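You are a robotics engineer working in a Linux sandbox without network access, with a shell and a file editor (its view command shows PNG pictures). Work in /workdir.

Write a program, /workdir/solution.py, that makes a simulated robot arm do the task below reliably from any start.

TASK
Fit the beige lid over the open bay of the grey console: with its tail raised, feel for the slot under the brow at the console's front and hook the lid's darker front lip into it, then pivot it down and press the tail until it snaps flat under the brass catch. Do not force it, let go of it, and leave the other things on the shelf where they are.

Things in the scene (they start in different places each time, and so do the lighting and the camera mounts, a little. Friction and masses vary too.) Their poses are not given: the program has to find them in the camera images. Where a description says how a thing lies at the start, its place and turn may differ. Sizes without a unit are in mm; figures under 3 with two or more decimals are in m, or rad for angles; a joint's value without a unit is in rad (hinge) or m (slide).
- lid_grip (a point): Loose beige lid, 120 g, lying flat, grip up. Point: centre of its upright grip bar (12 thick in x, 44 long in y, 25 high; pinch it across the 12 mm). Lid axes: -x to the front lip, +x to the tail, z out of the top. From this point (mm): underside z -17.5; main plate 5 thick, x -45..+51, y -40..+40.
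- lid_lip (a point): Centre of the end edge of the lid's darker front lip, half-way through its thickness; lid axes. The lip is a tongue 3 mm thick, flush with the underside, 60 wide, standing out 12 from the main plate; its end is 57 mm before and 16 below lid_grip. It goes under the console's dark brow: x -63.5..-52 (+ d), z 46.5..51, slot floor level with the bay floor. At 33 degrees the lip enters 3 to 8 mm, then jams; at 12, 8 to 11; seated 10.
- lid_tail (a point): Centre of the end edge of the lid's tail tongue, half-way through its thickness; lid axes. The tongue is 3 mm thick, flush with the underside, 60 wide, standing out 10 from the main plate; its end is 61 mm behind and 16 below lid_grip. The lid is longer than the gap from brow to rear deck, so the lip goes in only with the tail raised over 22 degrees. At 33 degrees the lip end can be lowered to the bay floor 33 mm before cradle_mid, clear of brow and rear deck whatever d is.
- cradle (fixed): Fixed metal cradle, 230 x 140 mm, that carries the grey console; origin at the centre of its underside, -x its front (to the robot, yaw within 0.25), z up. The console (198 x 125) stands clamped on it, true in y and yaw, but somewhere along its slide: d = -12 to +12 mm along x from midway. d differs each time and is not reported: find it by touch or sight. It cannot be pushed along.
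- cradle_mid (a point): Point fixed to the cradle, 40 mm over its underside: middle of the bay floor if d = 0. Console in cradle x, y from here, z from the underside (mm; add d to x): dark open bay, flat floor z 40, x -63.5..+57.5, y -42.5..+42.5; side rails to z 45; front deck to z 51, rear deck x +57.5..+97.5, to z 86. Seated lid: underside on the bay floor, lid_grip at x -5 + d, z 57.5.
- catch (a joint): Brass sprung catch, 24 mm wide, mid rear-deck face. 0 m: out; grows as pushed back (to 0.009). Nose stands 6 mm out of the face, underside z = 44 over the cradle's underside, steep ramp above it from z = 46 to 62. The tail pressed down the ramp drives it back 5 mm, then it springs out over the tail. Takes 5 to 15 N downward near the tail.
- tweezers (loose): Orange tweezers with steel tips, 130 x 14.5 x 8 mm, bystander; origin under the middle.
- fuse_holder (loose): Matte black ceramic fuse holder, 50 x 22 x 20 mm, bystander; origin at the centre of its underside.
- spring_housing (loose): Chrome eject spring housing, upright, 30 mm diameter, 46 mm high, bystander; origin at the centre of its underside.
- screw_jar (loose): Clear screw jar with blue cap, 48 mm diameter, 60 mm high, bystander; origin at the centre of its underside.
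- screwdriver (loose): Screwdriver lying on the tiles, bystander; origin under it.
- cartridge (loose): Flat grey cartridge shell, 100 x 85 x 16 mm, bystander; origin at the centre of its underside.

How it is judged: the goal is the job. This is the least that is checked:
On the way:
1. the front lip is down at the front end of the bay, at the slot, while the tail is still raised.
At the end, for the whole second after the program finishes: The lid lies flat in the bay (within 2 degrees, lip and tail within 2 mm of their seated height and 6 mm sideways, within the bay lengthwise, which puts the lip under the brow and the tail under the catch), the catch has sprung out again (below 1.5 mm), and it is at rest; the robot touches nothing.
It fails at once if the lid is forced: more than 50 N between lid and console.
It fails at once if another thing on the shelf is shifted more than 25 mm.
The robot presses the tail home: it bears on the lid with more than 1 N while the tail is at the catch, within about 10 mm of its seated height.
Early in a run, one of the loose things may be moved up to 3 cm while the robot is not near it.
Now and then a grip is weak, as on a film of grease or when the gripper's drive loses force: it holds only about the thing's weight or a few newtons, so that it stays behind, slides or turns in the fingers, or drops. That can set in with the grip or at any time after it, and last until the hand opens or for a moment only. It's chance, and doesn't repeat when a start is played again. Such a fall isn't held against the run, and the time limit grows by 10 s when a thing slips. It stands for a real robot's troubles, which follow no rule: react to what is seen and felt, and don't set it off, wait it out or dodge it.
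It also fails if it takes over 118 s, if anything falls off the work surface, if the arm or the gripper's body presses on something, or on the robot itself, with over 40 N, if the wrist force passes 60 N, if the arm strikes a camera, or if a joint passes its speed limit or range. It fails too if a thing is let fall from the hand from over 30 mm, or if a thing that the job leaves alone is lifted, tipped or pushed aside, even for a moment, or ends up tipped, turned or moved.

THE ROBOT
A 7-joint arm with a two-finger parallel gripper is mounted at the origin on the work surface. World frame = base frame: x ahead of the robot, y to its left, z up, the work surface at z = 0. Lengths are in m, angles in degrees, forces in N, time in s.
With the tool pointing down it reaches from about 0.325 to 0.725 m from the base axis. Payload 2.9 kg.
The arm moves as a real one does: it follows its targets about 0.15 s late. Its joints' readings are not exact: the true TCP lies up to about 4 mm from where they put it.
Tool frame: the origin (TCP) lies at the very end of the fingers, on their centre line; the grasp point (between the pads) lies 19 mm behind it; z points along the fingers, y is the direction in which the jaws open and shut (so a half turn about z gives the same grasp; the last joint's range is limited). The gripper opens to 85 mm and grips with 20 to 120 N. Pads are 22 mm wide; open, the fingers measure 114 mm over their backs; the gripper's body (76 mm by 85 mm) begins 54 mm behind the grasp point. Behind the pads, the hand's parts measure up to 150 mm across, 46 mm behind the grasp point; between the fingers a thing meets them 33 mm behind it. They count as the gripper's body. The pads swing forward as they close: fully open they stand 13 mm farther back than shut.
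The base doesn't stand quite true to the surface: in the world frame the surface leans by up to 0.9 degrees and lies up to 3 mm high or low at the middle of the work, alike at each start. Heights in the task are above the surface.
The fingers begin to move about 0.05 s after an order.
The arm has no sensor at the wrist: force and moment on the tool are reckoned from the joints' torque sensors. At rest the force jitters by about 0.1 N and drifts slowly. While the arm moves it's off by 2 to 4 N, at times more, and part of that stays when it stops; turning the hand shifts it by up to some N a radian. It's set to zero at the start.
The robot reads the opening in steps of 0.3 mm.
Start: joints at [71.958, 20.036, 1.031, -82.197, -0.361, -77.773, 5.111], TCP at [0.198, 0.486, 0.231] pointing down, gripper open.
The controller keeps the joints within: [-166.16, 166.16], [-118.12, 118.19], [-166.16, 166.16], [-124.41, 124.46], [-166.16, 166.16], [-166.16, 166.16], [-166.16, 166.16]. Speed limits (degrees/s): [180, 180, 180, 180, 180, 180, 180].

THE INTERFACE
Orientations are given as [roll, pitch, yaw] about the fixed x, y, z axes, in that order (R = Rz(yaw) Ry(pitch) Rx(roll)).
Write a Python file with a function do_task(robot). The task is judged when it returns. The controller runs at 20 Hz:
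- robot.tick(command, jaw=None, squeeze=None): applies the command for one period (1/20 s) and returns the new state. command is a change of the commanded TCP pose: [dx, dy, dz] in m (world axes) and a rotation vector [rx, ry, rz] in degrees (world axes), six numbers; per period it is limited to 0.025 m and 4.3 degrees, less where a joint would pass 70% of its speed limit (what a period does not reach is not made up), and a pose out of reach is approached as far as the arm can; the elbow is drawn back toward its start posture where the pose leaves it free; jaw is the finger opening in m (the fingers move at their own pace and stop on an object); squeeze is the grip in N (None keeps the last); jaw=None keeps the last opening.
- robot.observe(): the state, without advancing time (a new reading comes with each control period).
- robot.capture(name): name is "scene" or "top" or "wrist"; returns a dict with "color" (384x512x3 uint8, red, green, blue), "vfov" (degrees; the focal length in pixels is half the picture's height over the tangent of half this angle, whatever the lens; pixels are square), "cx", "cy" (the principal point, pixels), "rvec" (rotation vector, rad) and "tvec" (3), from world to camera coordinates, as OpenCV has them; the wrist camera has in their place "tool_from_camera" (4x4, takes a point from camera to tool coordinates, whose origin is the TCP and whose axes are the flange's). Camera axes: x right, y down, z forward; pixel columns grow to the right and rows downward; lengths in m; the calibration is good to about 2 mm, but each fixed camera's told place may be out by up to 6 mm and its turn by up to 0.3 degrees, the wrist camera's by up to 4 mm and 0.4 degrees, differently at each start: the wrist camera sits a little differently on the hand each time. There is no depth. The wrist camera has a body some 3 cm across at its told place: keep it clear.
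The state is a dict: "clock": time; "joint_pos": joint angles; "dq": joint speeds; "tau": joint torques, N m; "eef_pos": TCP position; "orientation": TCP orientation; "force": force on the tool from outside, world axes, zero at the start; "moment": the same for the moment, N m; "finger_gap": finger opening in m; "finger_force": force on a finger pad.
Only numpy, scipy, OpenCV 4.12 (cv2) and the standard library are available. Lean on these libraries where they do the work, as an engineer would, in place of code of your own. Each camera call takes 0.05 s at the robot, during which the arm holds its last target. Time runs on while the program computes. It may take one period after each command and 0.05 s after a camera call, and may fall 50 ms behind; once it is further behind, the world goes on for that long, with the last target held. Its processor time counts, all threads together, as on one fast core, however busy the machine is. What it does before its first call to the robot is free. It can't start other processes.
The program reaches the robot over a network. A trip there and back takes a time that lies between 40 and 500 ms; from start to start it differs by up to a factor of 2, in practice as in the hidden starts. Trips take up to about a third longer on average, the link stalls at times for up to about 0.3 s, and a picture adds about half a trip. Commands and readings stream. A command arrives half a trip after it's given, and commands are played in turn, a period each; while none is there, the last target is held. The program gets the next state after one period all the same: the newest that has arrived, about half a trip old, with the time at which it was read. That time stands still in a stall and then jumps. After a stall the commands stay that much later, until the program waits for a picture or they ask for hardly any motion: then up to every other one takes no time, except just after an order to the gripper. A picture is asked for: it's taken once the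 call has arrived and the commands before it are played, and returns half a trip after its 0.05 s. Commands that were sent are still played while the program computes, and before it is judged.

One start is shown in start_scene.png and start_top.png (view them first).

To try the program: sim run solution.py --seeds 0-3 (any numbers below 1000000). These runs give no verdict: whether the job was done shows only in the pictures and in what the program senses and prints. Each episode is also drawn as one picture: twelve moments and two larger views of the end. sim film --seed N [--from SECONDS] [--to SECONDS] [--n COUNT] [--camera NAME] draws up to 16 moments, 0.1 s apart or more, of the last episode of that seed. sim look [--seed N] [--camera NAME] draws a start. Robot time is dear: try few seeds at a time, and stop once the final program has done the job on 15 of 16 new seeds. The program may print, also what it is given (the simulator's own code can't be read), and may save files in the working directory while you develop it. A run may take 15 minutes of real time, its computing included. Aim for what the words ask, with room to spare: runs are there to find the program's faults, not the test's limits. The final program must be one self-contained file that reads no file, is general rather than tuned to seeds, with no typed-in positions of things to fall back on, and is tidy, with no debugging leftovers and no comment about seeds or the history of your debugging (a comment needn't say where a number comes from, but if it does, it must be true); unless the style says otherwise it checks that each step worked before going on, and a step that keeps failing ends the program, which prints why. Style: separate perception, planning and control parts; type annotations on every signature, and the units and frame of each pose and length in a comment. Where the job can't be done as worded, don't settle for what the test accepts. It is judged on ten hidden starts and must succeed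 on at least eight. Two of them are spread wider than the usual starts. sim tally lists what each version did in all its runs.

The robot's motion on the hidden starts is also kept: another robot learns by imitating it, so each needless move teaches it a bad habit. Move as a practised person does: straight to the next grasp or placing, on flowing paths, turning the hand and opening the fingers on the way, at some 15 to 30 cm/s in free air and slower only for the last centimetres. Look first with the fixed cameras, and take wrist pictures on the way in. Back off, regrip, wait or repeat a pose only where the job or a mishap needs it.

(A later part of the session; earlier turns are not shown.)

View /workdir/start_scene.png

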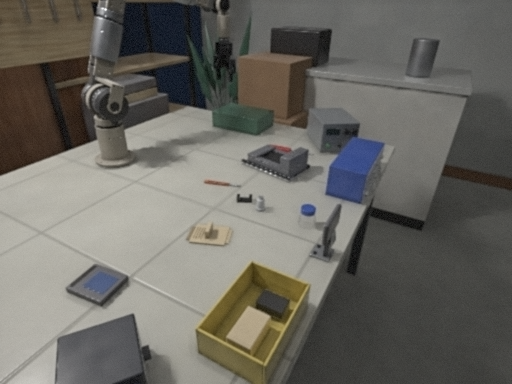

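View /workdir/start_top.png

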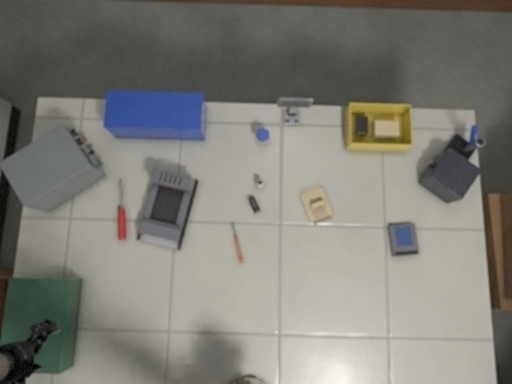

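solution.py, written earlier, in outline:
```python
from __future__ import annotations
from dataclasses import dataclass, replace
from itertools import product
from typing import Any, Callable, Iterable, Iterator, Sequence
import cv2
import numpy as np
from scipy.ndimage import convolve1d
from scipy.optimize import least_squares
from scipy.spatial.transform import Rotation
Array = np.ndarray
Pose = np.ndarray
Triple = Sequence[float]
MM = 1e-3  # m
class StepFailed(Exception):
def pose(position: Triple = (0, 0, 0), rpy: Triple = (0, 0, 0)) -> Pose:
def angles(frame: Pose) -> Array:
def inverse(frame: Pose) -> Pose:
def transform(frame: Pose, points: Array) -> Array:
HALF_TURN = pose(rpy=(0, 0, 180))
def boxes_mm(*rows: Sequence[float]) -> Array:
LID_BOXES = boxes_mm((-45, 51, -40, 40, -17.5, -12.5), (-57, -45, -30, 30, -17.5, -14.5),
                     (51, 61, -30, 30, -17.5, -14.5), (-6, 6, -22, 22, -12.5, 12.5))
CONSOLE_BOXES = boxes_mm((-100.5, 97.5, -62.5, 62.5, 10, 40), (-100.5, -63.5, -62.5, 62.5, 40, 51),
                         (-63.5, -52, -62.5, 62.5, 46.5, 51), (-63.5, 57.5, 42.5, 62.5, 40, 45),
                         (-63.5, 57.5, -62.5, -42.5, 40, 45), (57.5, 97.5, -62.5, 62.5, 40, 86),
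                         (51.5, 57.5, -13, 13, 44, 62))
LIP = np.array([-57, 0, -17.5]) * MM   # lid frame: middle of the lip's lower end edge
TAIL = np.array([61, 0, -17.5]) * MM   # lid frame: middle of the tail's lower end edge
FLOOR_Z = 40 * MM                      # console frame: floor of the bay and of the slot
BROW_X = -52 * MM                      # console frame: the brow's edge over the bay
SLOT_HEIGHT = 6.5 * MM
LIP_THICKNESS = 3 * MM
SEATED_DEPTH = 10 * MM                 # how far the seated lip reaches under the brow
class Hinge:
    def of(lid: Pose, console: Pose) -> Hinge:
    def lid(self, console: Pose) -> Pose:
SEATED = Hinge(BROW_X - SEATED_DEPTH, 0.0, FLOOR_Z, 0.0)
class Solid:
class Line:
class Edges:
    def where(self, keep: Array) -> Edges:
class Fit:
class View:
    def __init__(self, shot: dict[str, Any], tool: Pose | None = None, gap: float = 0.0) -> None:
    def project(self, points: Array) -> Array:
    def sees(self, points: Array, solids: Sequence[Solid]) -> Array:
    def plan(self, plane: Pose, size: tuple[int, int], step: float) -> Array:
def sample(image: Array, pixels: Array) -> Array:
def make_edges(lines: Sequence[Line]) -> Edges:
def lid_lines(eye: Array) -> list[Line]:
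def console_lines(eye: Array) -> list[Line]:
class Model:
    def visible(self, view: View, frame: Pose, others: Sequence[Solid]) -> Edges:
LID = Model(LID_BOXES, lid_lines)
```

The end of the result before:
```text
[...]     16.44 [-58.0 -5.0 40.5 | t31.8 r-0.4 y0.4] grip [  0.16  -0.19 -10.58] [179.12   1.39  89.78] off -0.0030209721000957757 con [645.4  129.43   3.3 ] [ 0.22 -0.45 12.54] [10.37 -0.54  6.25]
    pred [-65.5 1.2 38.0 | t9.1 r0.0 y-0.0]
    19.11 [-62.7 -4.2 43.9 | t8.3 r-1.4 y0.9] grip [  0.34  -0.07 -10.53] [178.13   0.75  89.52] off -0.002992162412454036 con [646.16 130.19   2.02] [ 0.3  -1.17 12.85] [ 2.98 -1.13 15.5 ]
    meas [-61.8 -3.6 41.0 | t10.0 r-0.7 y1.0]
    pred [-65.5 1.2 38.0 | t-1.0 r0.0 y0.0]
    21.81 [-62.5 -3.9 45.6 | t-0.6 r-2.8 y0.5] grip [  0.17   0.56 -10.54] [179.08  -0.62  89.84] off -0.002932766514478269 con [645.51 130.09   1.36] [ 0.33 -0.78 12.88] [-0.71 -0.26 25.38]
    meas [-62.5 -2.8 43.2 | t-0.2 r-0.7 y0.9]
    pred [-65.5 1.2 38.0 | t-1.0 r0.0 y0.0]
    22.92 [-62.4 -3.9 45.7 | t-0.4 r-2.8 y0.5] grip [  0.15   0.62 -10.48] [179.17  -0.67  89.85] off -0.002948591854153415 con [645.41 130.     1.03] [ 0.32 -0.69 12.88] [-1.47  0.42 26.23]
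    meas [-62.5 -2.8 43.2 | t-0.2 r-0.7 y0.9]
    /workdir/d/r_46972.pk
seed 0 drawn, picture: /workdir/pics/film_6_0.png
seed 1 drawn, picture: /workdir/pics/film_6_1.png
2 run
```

```bash
cd /workdir; cat > lg.py <<'E'
from solution import *
import pickle,sys
np.set_printoptions(precision=1,suppress=True,linewidth=220,formatter={'float':lambda x:'%6.1f'%x})
H=lambda h:'[%6.1f %5.1f %5.1f t%5.1f r%4.1f y%4.1f]'%(h.x*1e3,h.y*1e3,h.z*1e3,h.tilt,h.roll,h.yaw)
s0,shots,log,(C,G)=pickle.load(open(sys.argv[1],'rb'))
T=pose(s0['eef_pos'],s0['orientation']);sh={s[3]:s for s in shots};first=shots[2][3];z=shots[2][2]['force'];m0=shots[2][2]['moment']
def row(s):
    M=pose(s['eef_pos'],s['orientation']);return round(s['clock'],2),H(Hinge.of(M@inverse(G),C)),C[:3,:3].T@(s['force']-z),'My%.2f'%(C[:3,:3].T@(s['moment']-m0))[1],round(s['finger_gap']*1e3,1),round(s['finger_force']),s['joint_pos'][[0,2,4,5]]
k=int(sys.argv[2]) if len(sys.argv)>2 else 3
for i,(c,j,s) in enumerate(log):
    T=T.copy();T[:3,3]+=c[:3];T[:3,:3]=Rotation.from_rotvec(c[3:],degrees=True).as_matrix()@T[:3,:3]
    if i>first-14 and i%k==0: print(i,H(Hinge.of(T@inverse(G),C)),*row(s))
    if i+1 in sh and i+1>=first: print('PIC',H(Hinge.of(T@inverse(G),C)),*row(sh[i+1][2]))
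E
python3 lg.py d/r_46972.pk
cat > show2.py <<'E'
import pickle,cv2,numpy as np,sys
ims=[]
for f in sys.argv[1:]:
  for n,c,s,_ in pickle.load(open(f,'rb'))[1][1:]:
    im=c['color'][...,::-1].copy();cv2.putText(im,'%.1f'%s['clock'],(5,20),0,0.6,(0,0,255),2);ims.append(im)
while len(ims)%4: ims.append(ims[0]*0)
cv2.imwrite('m.png',np.vstack([np.hstack(ims[i:i+4]) for i in range(0,len(ims),4)]))
E
python3 show2.py d/r_02089.pk d/r_46972.pk
```

View /workdir/m.png

```text
162 [ -50.5   6.8  99.8 t 27.6 r 1.0 y-3.4] 9.43 [ -45.9 -48.3 105.7 t 16.3 r 0.6 y-37.5] [  -1.8   -1.9   -1.5] My-0.19 10.5 69 [  10.1    4.5  -17.1  -51.7]
165 [ -49.9  12.1  99.5 t 28.6 r 1.0 y-0.4] 9.59 [ -49.6 -31.5 104.6 t 19.4 r 0.7 y-27.7] [  -1.2   -0.2   -0.7] My-0.18 10.5 69 [  11.6    4.9  -18.4  -45.2]
168 [ -49.9  12.5  99.5 t 28.7 r 1.0 y-0.2] 9.75 [ -51.8 -14.9 103.4 t 22.5 r 0.7 y-17.9] [  -1.7    0.1    0.2] My-0.13 10.5 69 [  12.2    5.8  -19.0  -38.6]
171 [ -49.9  12.5  99.5 t 28.7 r 1.0 y-0.2] 9.9 [ -51.8   1.0 102.8 t 25.4 r 0.5 y-8.5] [  -2.2    0.6   -1.4] My0.01 10.5 69 [  11.8    7.5  -18.6  -32.7]
PIC [ -49.9  12.5  99.5 t 28.7 r 1.0 y-0.2] 10.65 [ -51.2  11.4 101.4 t 28.9 r 0.8 y 0.1] [   0.0    0.0    0.0] My0.00 10.5 69 [  10.9    8.3  -13.9  -26.3]
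174 [ -49.8  12.2  98.9 t 28.7 r 1.0 y-0.2] 10.75 [ -51.5  11.3 100.3 t 28.8 r 0.8 y 0.0] [   0.0   -0.2   -0.4] My0.02 10.5 69 [  10.9    8.3  -13.9  -26.3]
177 [ -48.9   9.8  91.8 t 29.0 r 0.8 y-0.1] 10.9 [ -51.5  11.6  99.3 t 28.7 r 0.8 y 0.0] [   0.4   -0.3   -0.2] My-0.00 10.5 69 [  10.9    8.3  -13.9  -26.3]
180 [ -46.8   4.3  76.3 t 29.6 r 0.5 y-0.1] 11.05 [ -50.8  11.6  99.4 t 28.7 r 0.8 y 0.0] [   0.3   -0.0   -0.6] My0.01 10.5 69 [  10.9    8.2  -13.9  -26.3]
183 [ -44.7  -1.2  60.2 t 30.2 r 0.2 y-0.0] 11.2 [ -50.5  11.5  99.4 t 28.8 r 0.8 y-0.0] [   0.1   -0.3   -0.6] My0.05 10.5 69 [  11.0    8.1  -13.7  -26.2]
186 [ -43.7  -3.6  49.6 t 30.5 r-0.0 y-0.0] 11.35 [ -49.4  10.9  97.5 t 29.0 r 0.8 y-0.0] [   0.1   -0.3   -0.8] My0.04 10.5 69 [  11.6    7.4  -13.4  -25.7]
189 [ -43.5  -3.9  43.7 t 30.5 r-0.0 y-0.0] 11.49 [ -44.8   8.1  91.4 t 29.7 r 0.7 y-0.1] [   0.6   -0.7    0.6] My-0.07 10.5 69 [  12.4    6.0  -13.4  -23.9]
192 [ -43.5  -3.9  40.7 t 30.5 r-0.0 y-0.0] 11.64 [ -43.9   3.2  75.5 t 30.1 r 0.5 y-0.2] [  -0.6   -0.4   -0.8] My0.06 10.5 69 [  13.4    4.2  -13.4  -21.1]
195 [ -43.5  -3.9  40.3 t 30.5 r-0.0 y-0.0] 11.79 [ -42.4  -1.3  61.1 t 30.6 r 0.2 y-0.1] [  -1.3   -0.4   -1.6] My0.08 10.5 69 [  14.4    2.5  -13.4  -18.3]
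198 [ -45.3  -3.9  39.1 t 30.5 r-0.0 y-0.0] 11.95 [ -42.5  -4.2  50.3 t 30.7 r-0.2 y 0.2] [  -1.2   -1.0   -1.1] My0.08 10.5 69 [  15.3    1.2  -13.3  -16.6]
201 [ -47.0  -3.9  37.8 t 30.5 r-0.0 y-0.0] 12.09 [ -43.1  -4.5  44.4 t 30.7 r-0.2 y 0.2] [  -1.1   -1.2   -0.5] My0.06 10.5 69 [  15.9    0.4  -12.6  -15.8]
204 [ -48.8  -3.9  36.6 t 30.5 r-0.0 y-0.0] 12.25 [ -43.8  -4.6  41.2 t 30.6 r-0.2 y 0.2] [  -0.9   -0.8   -0.7] My0.07 10.5 69 [  16.3   -0.2  -11.9  -15.4]
207 [ -50.4  -3.9  36.4 t 30.5 r-0.0 y-0.0] 12.4 [ -44.0  -4.5  40.7 t 30.7 r 0.0 y-0.3] [  -0.9   -1.4    2.5] My-0.19 10.5 70 [  16.7   -0.7  -11.1  -15.2]
210 [ -52.2  -3.9  36.3 t 30.5 r-0.0 y-0.0] 12.54 [ -44.1  -4.5  40.6 t 30.9 r 0.0 y-0.2] [  -0.5   -1.3    3.4] My-0.34 10.5 70 [  17.1   -1.2  -10.5  -15.0]
213 [ -54.0  -3.9  36.4 t 30.5 r-0.0 y-0.0] 12.7 [ -44.3  -4.4  40.4 t 31.2 r 0.0 y-0.2] [  -0.0   -0.9    8.2] My-0.69 10.5 70 [  17.5   -1.7   -9.7  -14.5]
216 [ -55.8  -3.9  36.6 t 30.5 r-0.0 y-0.0] 12.85 [ -44.7  -4.4  40.3 t 31.4 r 0.0 y-0.1] [   1.5   -0.5   10.0] My-1.05 10.5 70 [  17.9   -2.2   -9.1  -14.2]
219 [ -57.6  -3.9  36.3 t 30.5 r-0.0 y-0.0] 13.0 [ -45.4  -4.3  40.3 t 31.5 r 0.0 y-0.1] [   2.0   -1.0   12.0] My-1.30 10.5 70 [  18.3   -2.6   -8.4  -14.0]
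222 [ -59.4  -3.8  36.5 t 30.5 r-0.0 y-0.0] 13.15 [ -46.2  -4.3  40.1 t 31.6 r-0.0 y-0.0] [   2.5   -0.6   14.3] My-1.59 10.5 71 [  18.6   -3.0   -7.9  -13.8]
225 [ -60.2  -3.8  36.3 t 30.5 r-0.0 y-0.0] 13.29 [ -47.0  -4.5  40.0 t 31.6 r-0.3 y 0.4] [   2.8    0.0   16.9] My-1.77 10.5 71 [  19.0   -3.4   -7.7  -13.7]
228 [ -60.5  -3.8  36.5 t 30.5 r-0.0 y-0.0] 13.45 [ -48.4  -4.6  40.0 t 31.6 r-0.3 y 0.4] [   3.5   -0.4   18.0] My-1.91 10.5 71 [  19.3   -3.8   -7.0  -13.6]
231 [ -60.8  -3.8  36.3 t 30.5 r-0.0 y-0.0] 13.59 [ -50.1  -4.8  40.0 t 31.6 r-0.3 y 0.4] [   3.7   -0.5   18.0] My-1.90 10.5 71 [  19.6   -4.1   -6.5  -13.5]
234 [ -61.1  -3.8  36.5 t 30.5 r-0.0 y-0.0] 13.75 [ -51.8  -4.8  40.0 t 31.6 r-0.3 y 0.4] [   3.6    0.0   17.7] My-1.89 10.5 71 [  19.9   -4.5   -5.9  -13.4]
237 [ -61.4  -3.8  36.2 t 30.5 r-0.0 y-0.0] 13.9 [ -52.5  -4.8  40.0 t 31.6 r-0.4 y 0.4] [   3.8    0.3   17.3] My-1.91 10.5 71 [  20.1   -4.8   -5.4  -13.4]
240 [ -61.7  -3.8  36.5 t 30.5 r-0.0 y-0.0] 14.04 [ -53.1  -4.9  39.9 t 31.6 r-0.4 y 0.4] [   3.4    0.2   17.8] My-1.86 10.5 71 [  20.3   -5.0   -5.0  -13.4]
243 [ -62.0  -3.8  36.2 t 30.5 r-0.0 y-0.0] 14.19 [ -53.6  -4.9  40.0 t 31.6 r-0.4 y 0.4] [   3.4    0.3   17.6] My-1.83 10.5 71 [  20.5   -5.3   -4.5  -13.4]
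246 [ -62.3  -3.8  36.5 t 30.5 r-0.0 y-0.0] 14.33 [ -54.1  -4.9  39.9 t 31.6 r-0.4 y 0.4] [   3.9    0.1   17.2] My-1.89 10.5 71 [  20.7   -5.5   -4.1  -13.4]
249 [ -62.6  -3.8  36.2 t 30.5 r-0.0 y-0.0] 14.49 [ -54.6  -5.0  39.9 t 31.6 r-0.4 y 0.4] [   3.5    0.4   17.4] My-1.85 10.5 71 [  20.9   -5.7   -3.7  -13.4]
252 [ -62.9  -3.8  36.5 t 30.5 r-0.0 y-0.0] 14.65 [ -55.2  -5.0  39.9 t 31.6 r-0.4 y 0.4] [   3.3    0.4   17.1] My-1.83 10.5 71 [  21.0   -5.9   -3.2  -13.4]
255 [ -63.2  -3.8  36.2 t 30.5 r-0.0 y-0.0] 14.79 [ -55.6  -5.0  40.0 t 31.7 r-0.4 y 0.4] [   3.5    0.4   17.2] My-1.84 10.5 71 [  21.2   -6.1   -2.9  -13.4]
258 [ -63.5  -3.8  36.4 t 30.5 r-0.0 y-0.0] 14.94 [ -56.1  -5.0  40.0 t 31.7 r-0.4 y 0.4] [   3.0    1.0   16.9] My-1.79 10.5 71 [  21.4   -6.3   -2.5  -13.4]
261 [ -63.8  -3.8  36.2 t 30.5 r-0.0 y-0.0] 15.09 [ -56.5  -5.1  39.9 t 31.7 r-0.4 y 0.4] [   3.2    0.4   17.0] My-1.79 10.5 71 [  21.5   -6.5   -2.2  -13.4]
264 [ -64.1  -3.8  36.4 t 30.5 r-0.0 y-0.0] 15.24 [ -56.9  -5.1  40.0 t 31.7 r-0.4 y 0.4] [   3.7    0.6   16.5] My-1.85 10.5 71 [  21.6   -6.7   -1.8  -13.4]
267 [ -64.4  -3.8  36.2 t 30.5 r-0.0 y-0.0] 15.4 [ -57.2  -5.1  40.0 t 31.7 r-0.4 y 0.4] [   4.5    0.4   15.5] My-1.98 10.5 71 [  21.8   -6.9   -1.5  -13.4]
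270 [ -64.6  -3.8  36.3 t 30.5 r-0.0 y-0.0] 15.55 [ -57.4  -5.1  40.1 t 31.7 r-0.4 y 0.4] [   5.8   -0.0   14.7] My-2.19 10.5 71 [  21.9   -7.0   -1.2  -13.4]
273 [ -64.6  -3.8  36.3 t 30.5 r-0.0 y-0.0] 15.7 [ -57.6  -5.1  40.2 t 31.7 r-0.4 y 0.4] [   6.6   -0.4   13.0] My-2.28 10.5 70 [  22.0   -7.2   -0.9  -13.4]
PIC [ -64.6  -3.8  36.3 t 30.5 r-0.0 y-0.0] 16.44 [ -58.0  -5.0  40.5 t 31.8 r-0.4 y 0.4] [  10.4   -0.5    6.2] My-2.67 10.5 69 [  22.4   -7.7    0.1  -13.4]
276 [ -64.1  -3.2  36.6 t 29.8 r-0.0 y-0.0] 16.7 [ -58.0  -5.0  40.5 t 31.8 r-0.4 y 0.4] [  10.1   -0.4    6.3] My-2.65 10.5 69 [  22.4   -7.7    0.1  -13.4]
279 [ -62.8  -1.3  37.2 t 27.5 r-0.0 y-0.0] 16.86 [ -58.0  -5.0  40.5 t 31.8 r-0.4 y 0.4] [  10.3   -0.5    6.2] My-2.65 10.5 69 [  22.4   -7.7    0.1  -13.4]
282 [ -62.1   0.6  37.8 t 25.2 r-0.0 y-0.0] 17.01 [ -58.0  -5.0  40.6 t 31.8 r-0.4 y 0.4] [  10.3   -0.5    6.3] My-2.65 10.5 69 [  22.4   -7.7    0.1  -13.4]
285 [ -62.7   1.2  38.0 t 22.9 r 0.0 y-0.0] 17.16 [ -58.0  -5.1  40.6 t 31.8 r-0.4 y 0.4] [   8.5   -0.6    6.4] My-2.34 10.5 69 [  22.4   -7.7    0.2  -13.4]
288 [ -63.7   1.2  38.0 t 20.7 r 0.0 y-0.0] 17.31 [ -58.1  -4.9  40.6 t 30.3 r-0.4 y 0.3] [   7.3   -0.7    5.8] My-2.01 10.5 70 [  22.4   -7.7    0.2  -15.9]
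291 [ -65.1   1.2  38.0 t 18.4 r 0.0 y-0.0] 17.45 [ -58.3  -4.7  40.5 t 28.2 r-0.4 y 0.1] [   4.5   -0.3    8.4] My-1.52 10.5 70 [  22.0   -7.2    0.2  -19.4]
294 [ -65.5   1.2  38.0 t 16.1 r 0.0 y-0.0] 17.6 [ -58.8  -4.5  40.4 t 25.9 r-0.2 y-0.3] [   3.7   -0.4    9.8] My-1.28 10.5 70 [  21.4   -6.7    0.3  -23.1]
297 [ -65.5   1.2  38.0 t 13.8 r 0.0 y-0.0] 17.76 [ -59.5  -4.3  40.4 t 23.5 r-0.2 y-0.4] [   3.5    0.4    9.8] My-1.22 10.5 71 [  20.7   -6.1    0.2  -26.8]
300 [ -65.5   1.2  38.0 t 11.5 r 0.0 y-0.0] 17.91 [ -60.3  -4.0  40.4 t 21.3 r-0.2 y-0.4] [   4.1    0.6   10.9] My-1.29 10.5 71 [  20.1   -5.4    0.0  -30.4]
303 [ -65.5   1.2  38.0 t  9.7 r 0.0 y-0.0] 18.05 [ -61.1  -4.1  40.5 t 19.1 r-0.4 y 0.3] [   3.9    0.6   11.2] My-1.25 10.5 71 [  19.5   -4.8   -0.2  -33.6]
306 [ -65.5   1.2  38.0 t  9.1 r 0.0 y-0.0] 18.21 [ -61.5  -4.0  40.6 t 16.7 r-0.6 y 0.7] [   3.4   -0.7   12.6] My-1.11 10.5 71 [  19.0   -4.0   -0.6  -37.4]
309 [ -65.5   1.2  38.0 t  9.1 r 0.0 y-0.0] 18.36 [ -61.7  -3.9  40.7 t 14.4 r-0.6 y 0.7] [   3.0   -0.5   14.3] My-0.99 10.5 71 [  18.4   -3.3   -0.9  -40.9]
PIC [ -65.5   1.2  38.0 t  9.1 r 0.0 y-0.0] 19.11 [ -61.8  -3.6  41.0 t 10.0 r-0.7 y 1.0] [   2.8   -1.1   15.5] My-0.74 10.5 72 [  17.2   -1.7   -1.7  -47.6]
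312 [ -65.5   1.2  38.0 t  8.4 r 0.0 y-0.0] 19.35 [ -61.9  -3.6  40.9 t 10.0 r-0.7 y 1.0] [   3.1   -0.9   15.4] My-0.77 10.5 72 [  17.2   -1.7   -1.7  -47.7]
315 [ -65.5   1.2  38.0 t  7.5 r 0.0 y-0.0] 19.49 [ -61.8  -3.6  41.0 t 10.0 r-0.7 y 1.0] [   3.3   -1.1   15.6] My-0.75 10.5 72 [  17.2   -1.7   -1.7  -47.7]
318 [ -65.5   1.2  38.0 t  6.5 r 0.0 y-0.0] 19.66 [ -61.8  -3.6  41.0 t 10.0 r-0.7 y 1.0] [   2.9   -1.2   15.6] My-0.75 10.5 72 [  17.2   -1.7   -1.7  -47.7]
321 [ -65.5   1.2  38.0 t  5.6 r-0.0 y-0.0] 19.8 [ -61.9  -3.5  41.0 t  9.8 r-0.7 y 1.0] [   3.1   -1.5   15.5] My-0.77 10.5 72 [  17.1   -1.6   -1.8  -47.9]
324 [ -65.5   1.2  38.0 t  4.7 r-0.0 y-0.0] 19.95 [ -61.9  -3.5  41.1 t  9.1 r-0.7 y 1.0] [   2.9   -1.2   16.2] My-0.69 10.5 72 [  16.9   -1.4   -1.9  -48.9]
327 [ -65.5   1.2  38.0 t  3.7 r-0.0 y-0.0] 20.1 [ -61.9  -3.5  41.2 t  8.2 r-0.7 y 1.0] [   2.5   -1.2   16.3] My-0.58 10.5 72 [  16.7   -1.0   -2.1  -50.3]
330 [ -65.5   1.2  38.0 t  2.8 r-0.0 y-0.0] 20.25 [ -61.9  -3.4  41.3 t  7.3 r-0.7 y 1.0] [   2.4   -1.3   17.2] My-0.50 10.5 72 [  16.5   -0.7   -2.3  -51.8]
333 [ -65.5   1.2  38.0 t  1.8 r-0.0 y-0.0] 20.4 [ -61.9  -3.4  41.4 t  6.4 r-0.7 y 1.0] [   2.4   -0.9   17.6] My-0.43 10.5 72 [  16.2   -0.3   -2.5  -53.2]
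336 [ -65.5   1.2  38.0 t  0.9 r-0.0 y-0.0] 20.56 [ -62.0  -3.4  41.7 t  5.4 r-0.7 y 1.1] [   1.9   -1.4   19.1] My-0.35 10.5 73 [  16.0    0.1   -2.7  -54.7]
339 [ -65.5   1.2  38.0 t -0.1 r-0.0 y-0.0] 20.7 [ -62.0  -3.4  41.8 t  4.5 r-0.7 y 1.1] [   1.7   -1.5   20.9] My-0.26 10.5 73 [  15.7    0.4   -2.9  -56.0]
342 [ -65.5   1.2  38.0 t -1.0 r-0.0 y-0.0] 20.86 [ -62.1  -3.3  42.1 t  3.5 r-0.7 y 1.1] [   1.3   -1.5   21.3] My-0.22 10.5 73 [  15.5    0.8   -3.1  -57.6]
345 [ -65.5   1.2  38.0 t -1.0 r-0.0 y-0.0] 21.01 [ -62.2  -3.3  42.3 t  2.5 r-0.7 y 1.0] [   1.9   -1.1   21.0] My-0.24 10.5 73 [  15.3    1.2   -3.3  -59.0]
PIC [ -65.5   1.2  38.0 t -1.0 r-0.0 y-0.0] 21.81 [ -62.5  -2.8  43.2 t -0.2 r-0.7 y 0.9] [  -0.9   -0.3   25.4] My-0.57 10.5 73 [  14.6    2.3   -3.9  -63.2]
348 [ -65.5   1.2  38.0 t -1.0 r-0.0 y-0.0] 22.01 [ -62.5  -2.8  43.2 t -0.2 r-0.7 y 1.0] [  -0.7   -0.1   25.2] My-0.58 10.5 73 [  14.6    2.3   -3.9  -63.2]
351 [ -65.5   1.2  38.0 t -1.0 r-0.0 y-0.0] 22.16 [ -62.5  -2.8  43.2 t -0.2 r-0.7 y 1.0] [  -0.8   -0.0   25.2] My-0.59 10.5 73 [  14.6    2.3   -3.9  -63.2]
PIC [ -65.5   1.2  38.0 t -1.0 r-0.0 y-0.0] 22.92 [ -62.5  -2.8  43.2 t -0.2 r-0.7 y 0.9] [  -1.6    0.4   26.2] My-0.45 10.5 74 [  14.5    2.5   -4.0  -63.2]
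354 [ -65.4   1.2  38.0 t -1.0 r 0.0 y 0.0] 23.12 [ -62.5  -2.8  43.2 t -0.2 r-0.7 y 0.9] [  -1.4    0.3   26.4] My-0.44 10.5 74 [  14.5    2.5   -4.0  -63.2]
357 [ -64.5   0.9  38.6 t -0.7 r 0.0 y 0.0] 23.26 [ -62.5  -2.8  43.2 t -0.2 r-0.7 y 0.9] [  -1.4    0.3   26.2] My-0.44 10.5 74 [  14.5    2.5   -4.0  -63.2]
360 [ -62.9   0.3  39.5 t -0.2 r 0.0 y 0.0] 23.42 [ -62.5  -2.8  43.2 t -0.2 r-0.7 y 0.9] [  -1.5    0.3   26.4] My-0.43 10.5 74 [  14.5    2.5   -4.0  -63.2]
363 [ -62.1   0.0  40.0 t -0.0 r 0.0 y 0.0] 23.57 [ -62.5  -2.8  43.2 t -0.2 r-0.7 y 0.9] [  -1.7    0.5   26.2] My-0.43 10.5 74 [  14.5    2.5   -4.0  -63.2]
366 [ -62.0   0.0  40.0 t  0.0 r-0.0 y-0.0] 23.71 [ -62.5  -2.8  43.2 t -0.2 r-0.7 y 0.9] [  -2.1    0.7   27.1] My-0.30 10.5 74 [  14.5    2.5   -4.1  -63.2]
369 [ -62.0   0.0  40.0 t  0.0 r-0.0 y-0.0] 23.87 [ -62.5  -2.8  43.2 t -0.2 r-0.7 y 0.9] [  -4.1    1.4   28.6] My0.01 10.5 74 [  14.5    2.5   -4.1  -63.2]
372 [ -62.0   0.0  40.1 t  0.0 r-0.0 y-0.0] 24.02 [ -62.4  -2.8  43.1 t -0.2 r-0.6 y 0.9] [  -7.6    2.1   30.1] My0.81 10.5 74 [  14.4    2.6   -4.1  -63.2]
375 [ -62.0   0.0  45.4 t  0.0 r-0.0 y-0.0] 24.16 [ -62.4  -2.7  43.0 t -0.1 r-0.6 y 0.9] [  -7.8    1.4   25.1] My0.73 11.2 48 [  14.4    2.6   -4.1  -63.0]
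378 [ -61.8   0.1  62.6 t  0.0 r-0.0 y-0.0] 24.32 [ -64.1   0.1  39.6 t -0.2 r-0.1 y-0.1] [  -7.8   -0.9   12.4] My0.97 29.9 7 [  14.3    2.7   -3.7  -62.7]
381 [ -61.7   0.2  84.9 t  0.0 r-0.0 y-0.0] 24.47 [ -64.1   0.1  39.6 t -0.2 r-0.1 y-0.2] [  -8.6    0.1   12.7] My1.12 29.9 7 [  14.2    2.8   -3.6  -62.7]
384 [ -61.5   0.2 103.0 t  0.0 r-0.0 y-0.0] 24.62 [ -64.1   0.2  39.7 t -0.2 r-0.1 y-0.2] [  -6.8   -0.2   12.5] My0.82 29.9 7 [  14.2    2.8   -3.6  -62.8]
387 [ -61.5   0.3 109.6 t  0.0 r-0.0 y-0.0] 24.77 [ -65.3   0.3  41.7 t -0.4 r 0.0 y-0.2] [   1.7   -0.2   -1.5] My-0.47 29.9 0 [  14.0    3.0   -3.6  -63.1]
390 [ -61.5   0.3 110.0 t  0.0 r-0.0 y-0.0] 24.91 [ -65.8   0.4  59.9 t -0.6 r-0.0 y-0.1] [   1.6   -0.5   -1.1] My-0.45 29.9 0 [  13.9    3.3   -3.8  -65.4]
393 [ -61.5   0.3 110.0 t  0.0 r-0.0 y-0.0] 25.07 [ -62.8   0.8  86.1 t -0.1 r-0.0 y 0.1] [   1.3   -0.1   -1.0] My-0.42 29.9 0 [  13.8    3.6   -3.9  -68.0]
PIC [ -61.5   0.3 110.0 t  0.0 r-0.0 y-0.0] 25.81 [ -61.9  -0.6 110.1 t  0.1 r-0.1 y 0.1] [   1.5    0.8   -0.5] My-0.44 29.9 0 [  13.5    4.1   -4.2  -70.7]
```

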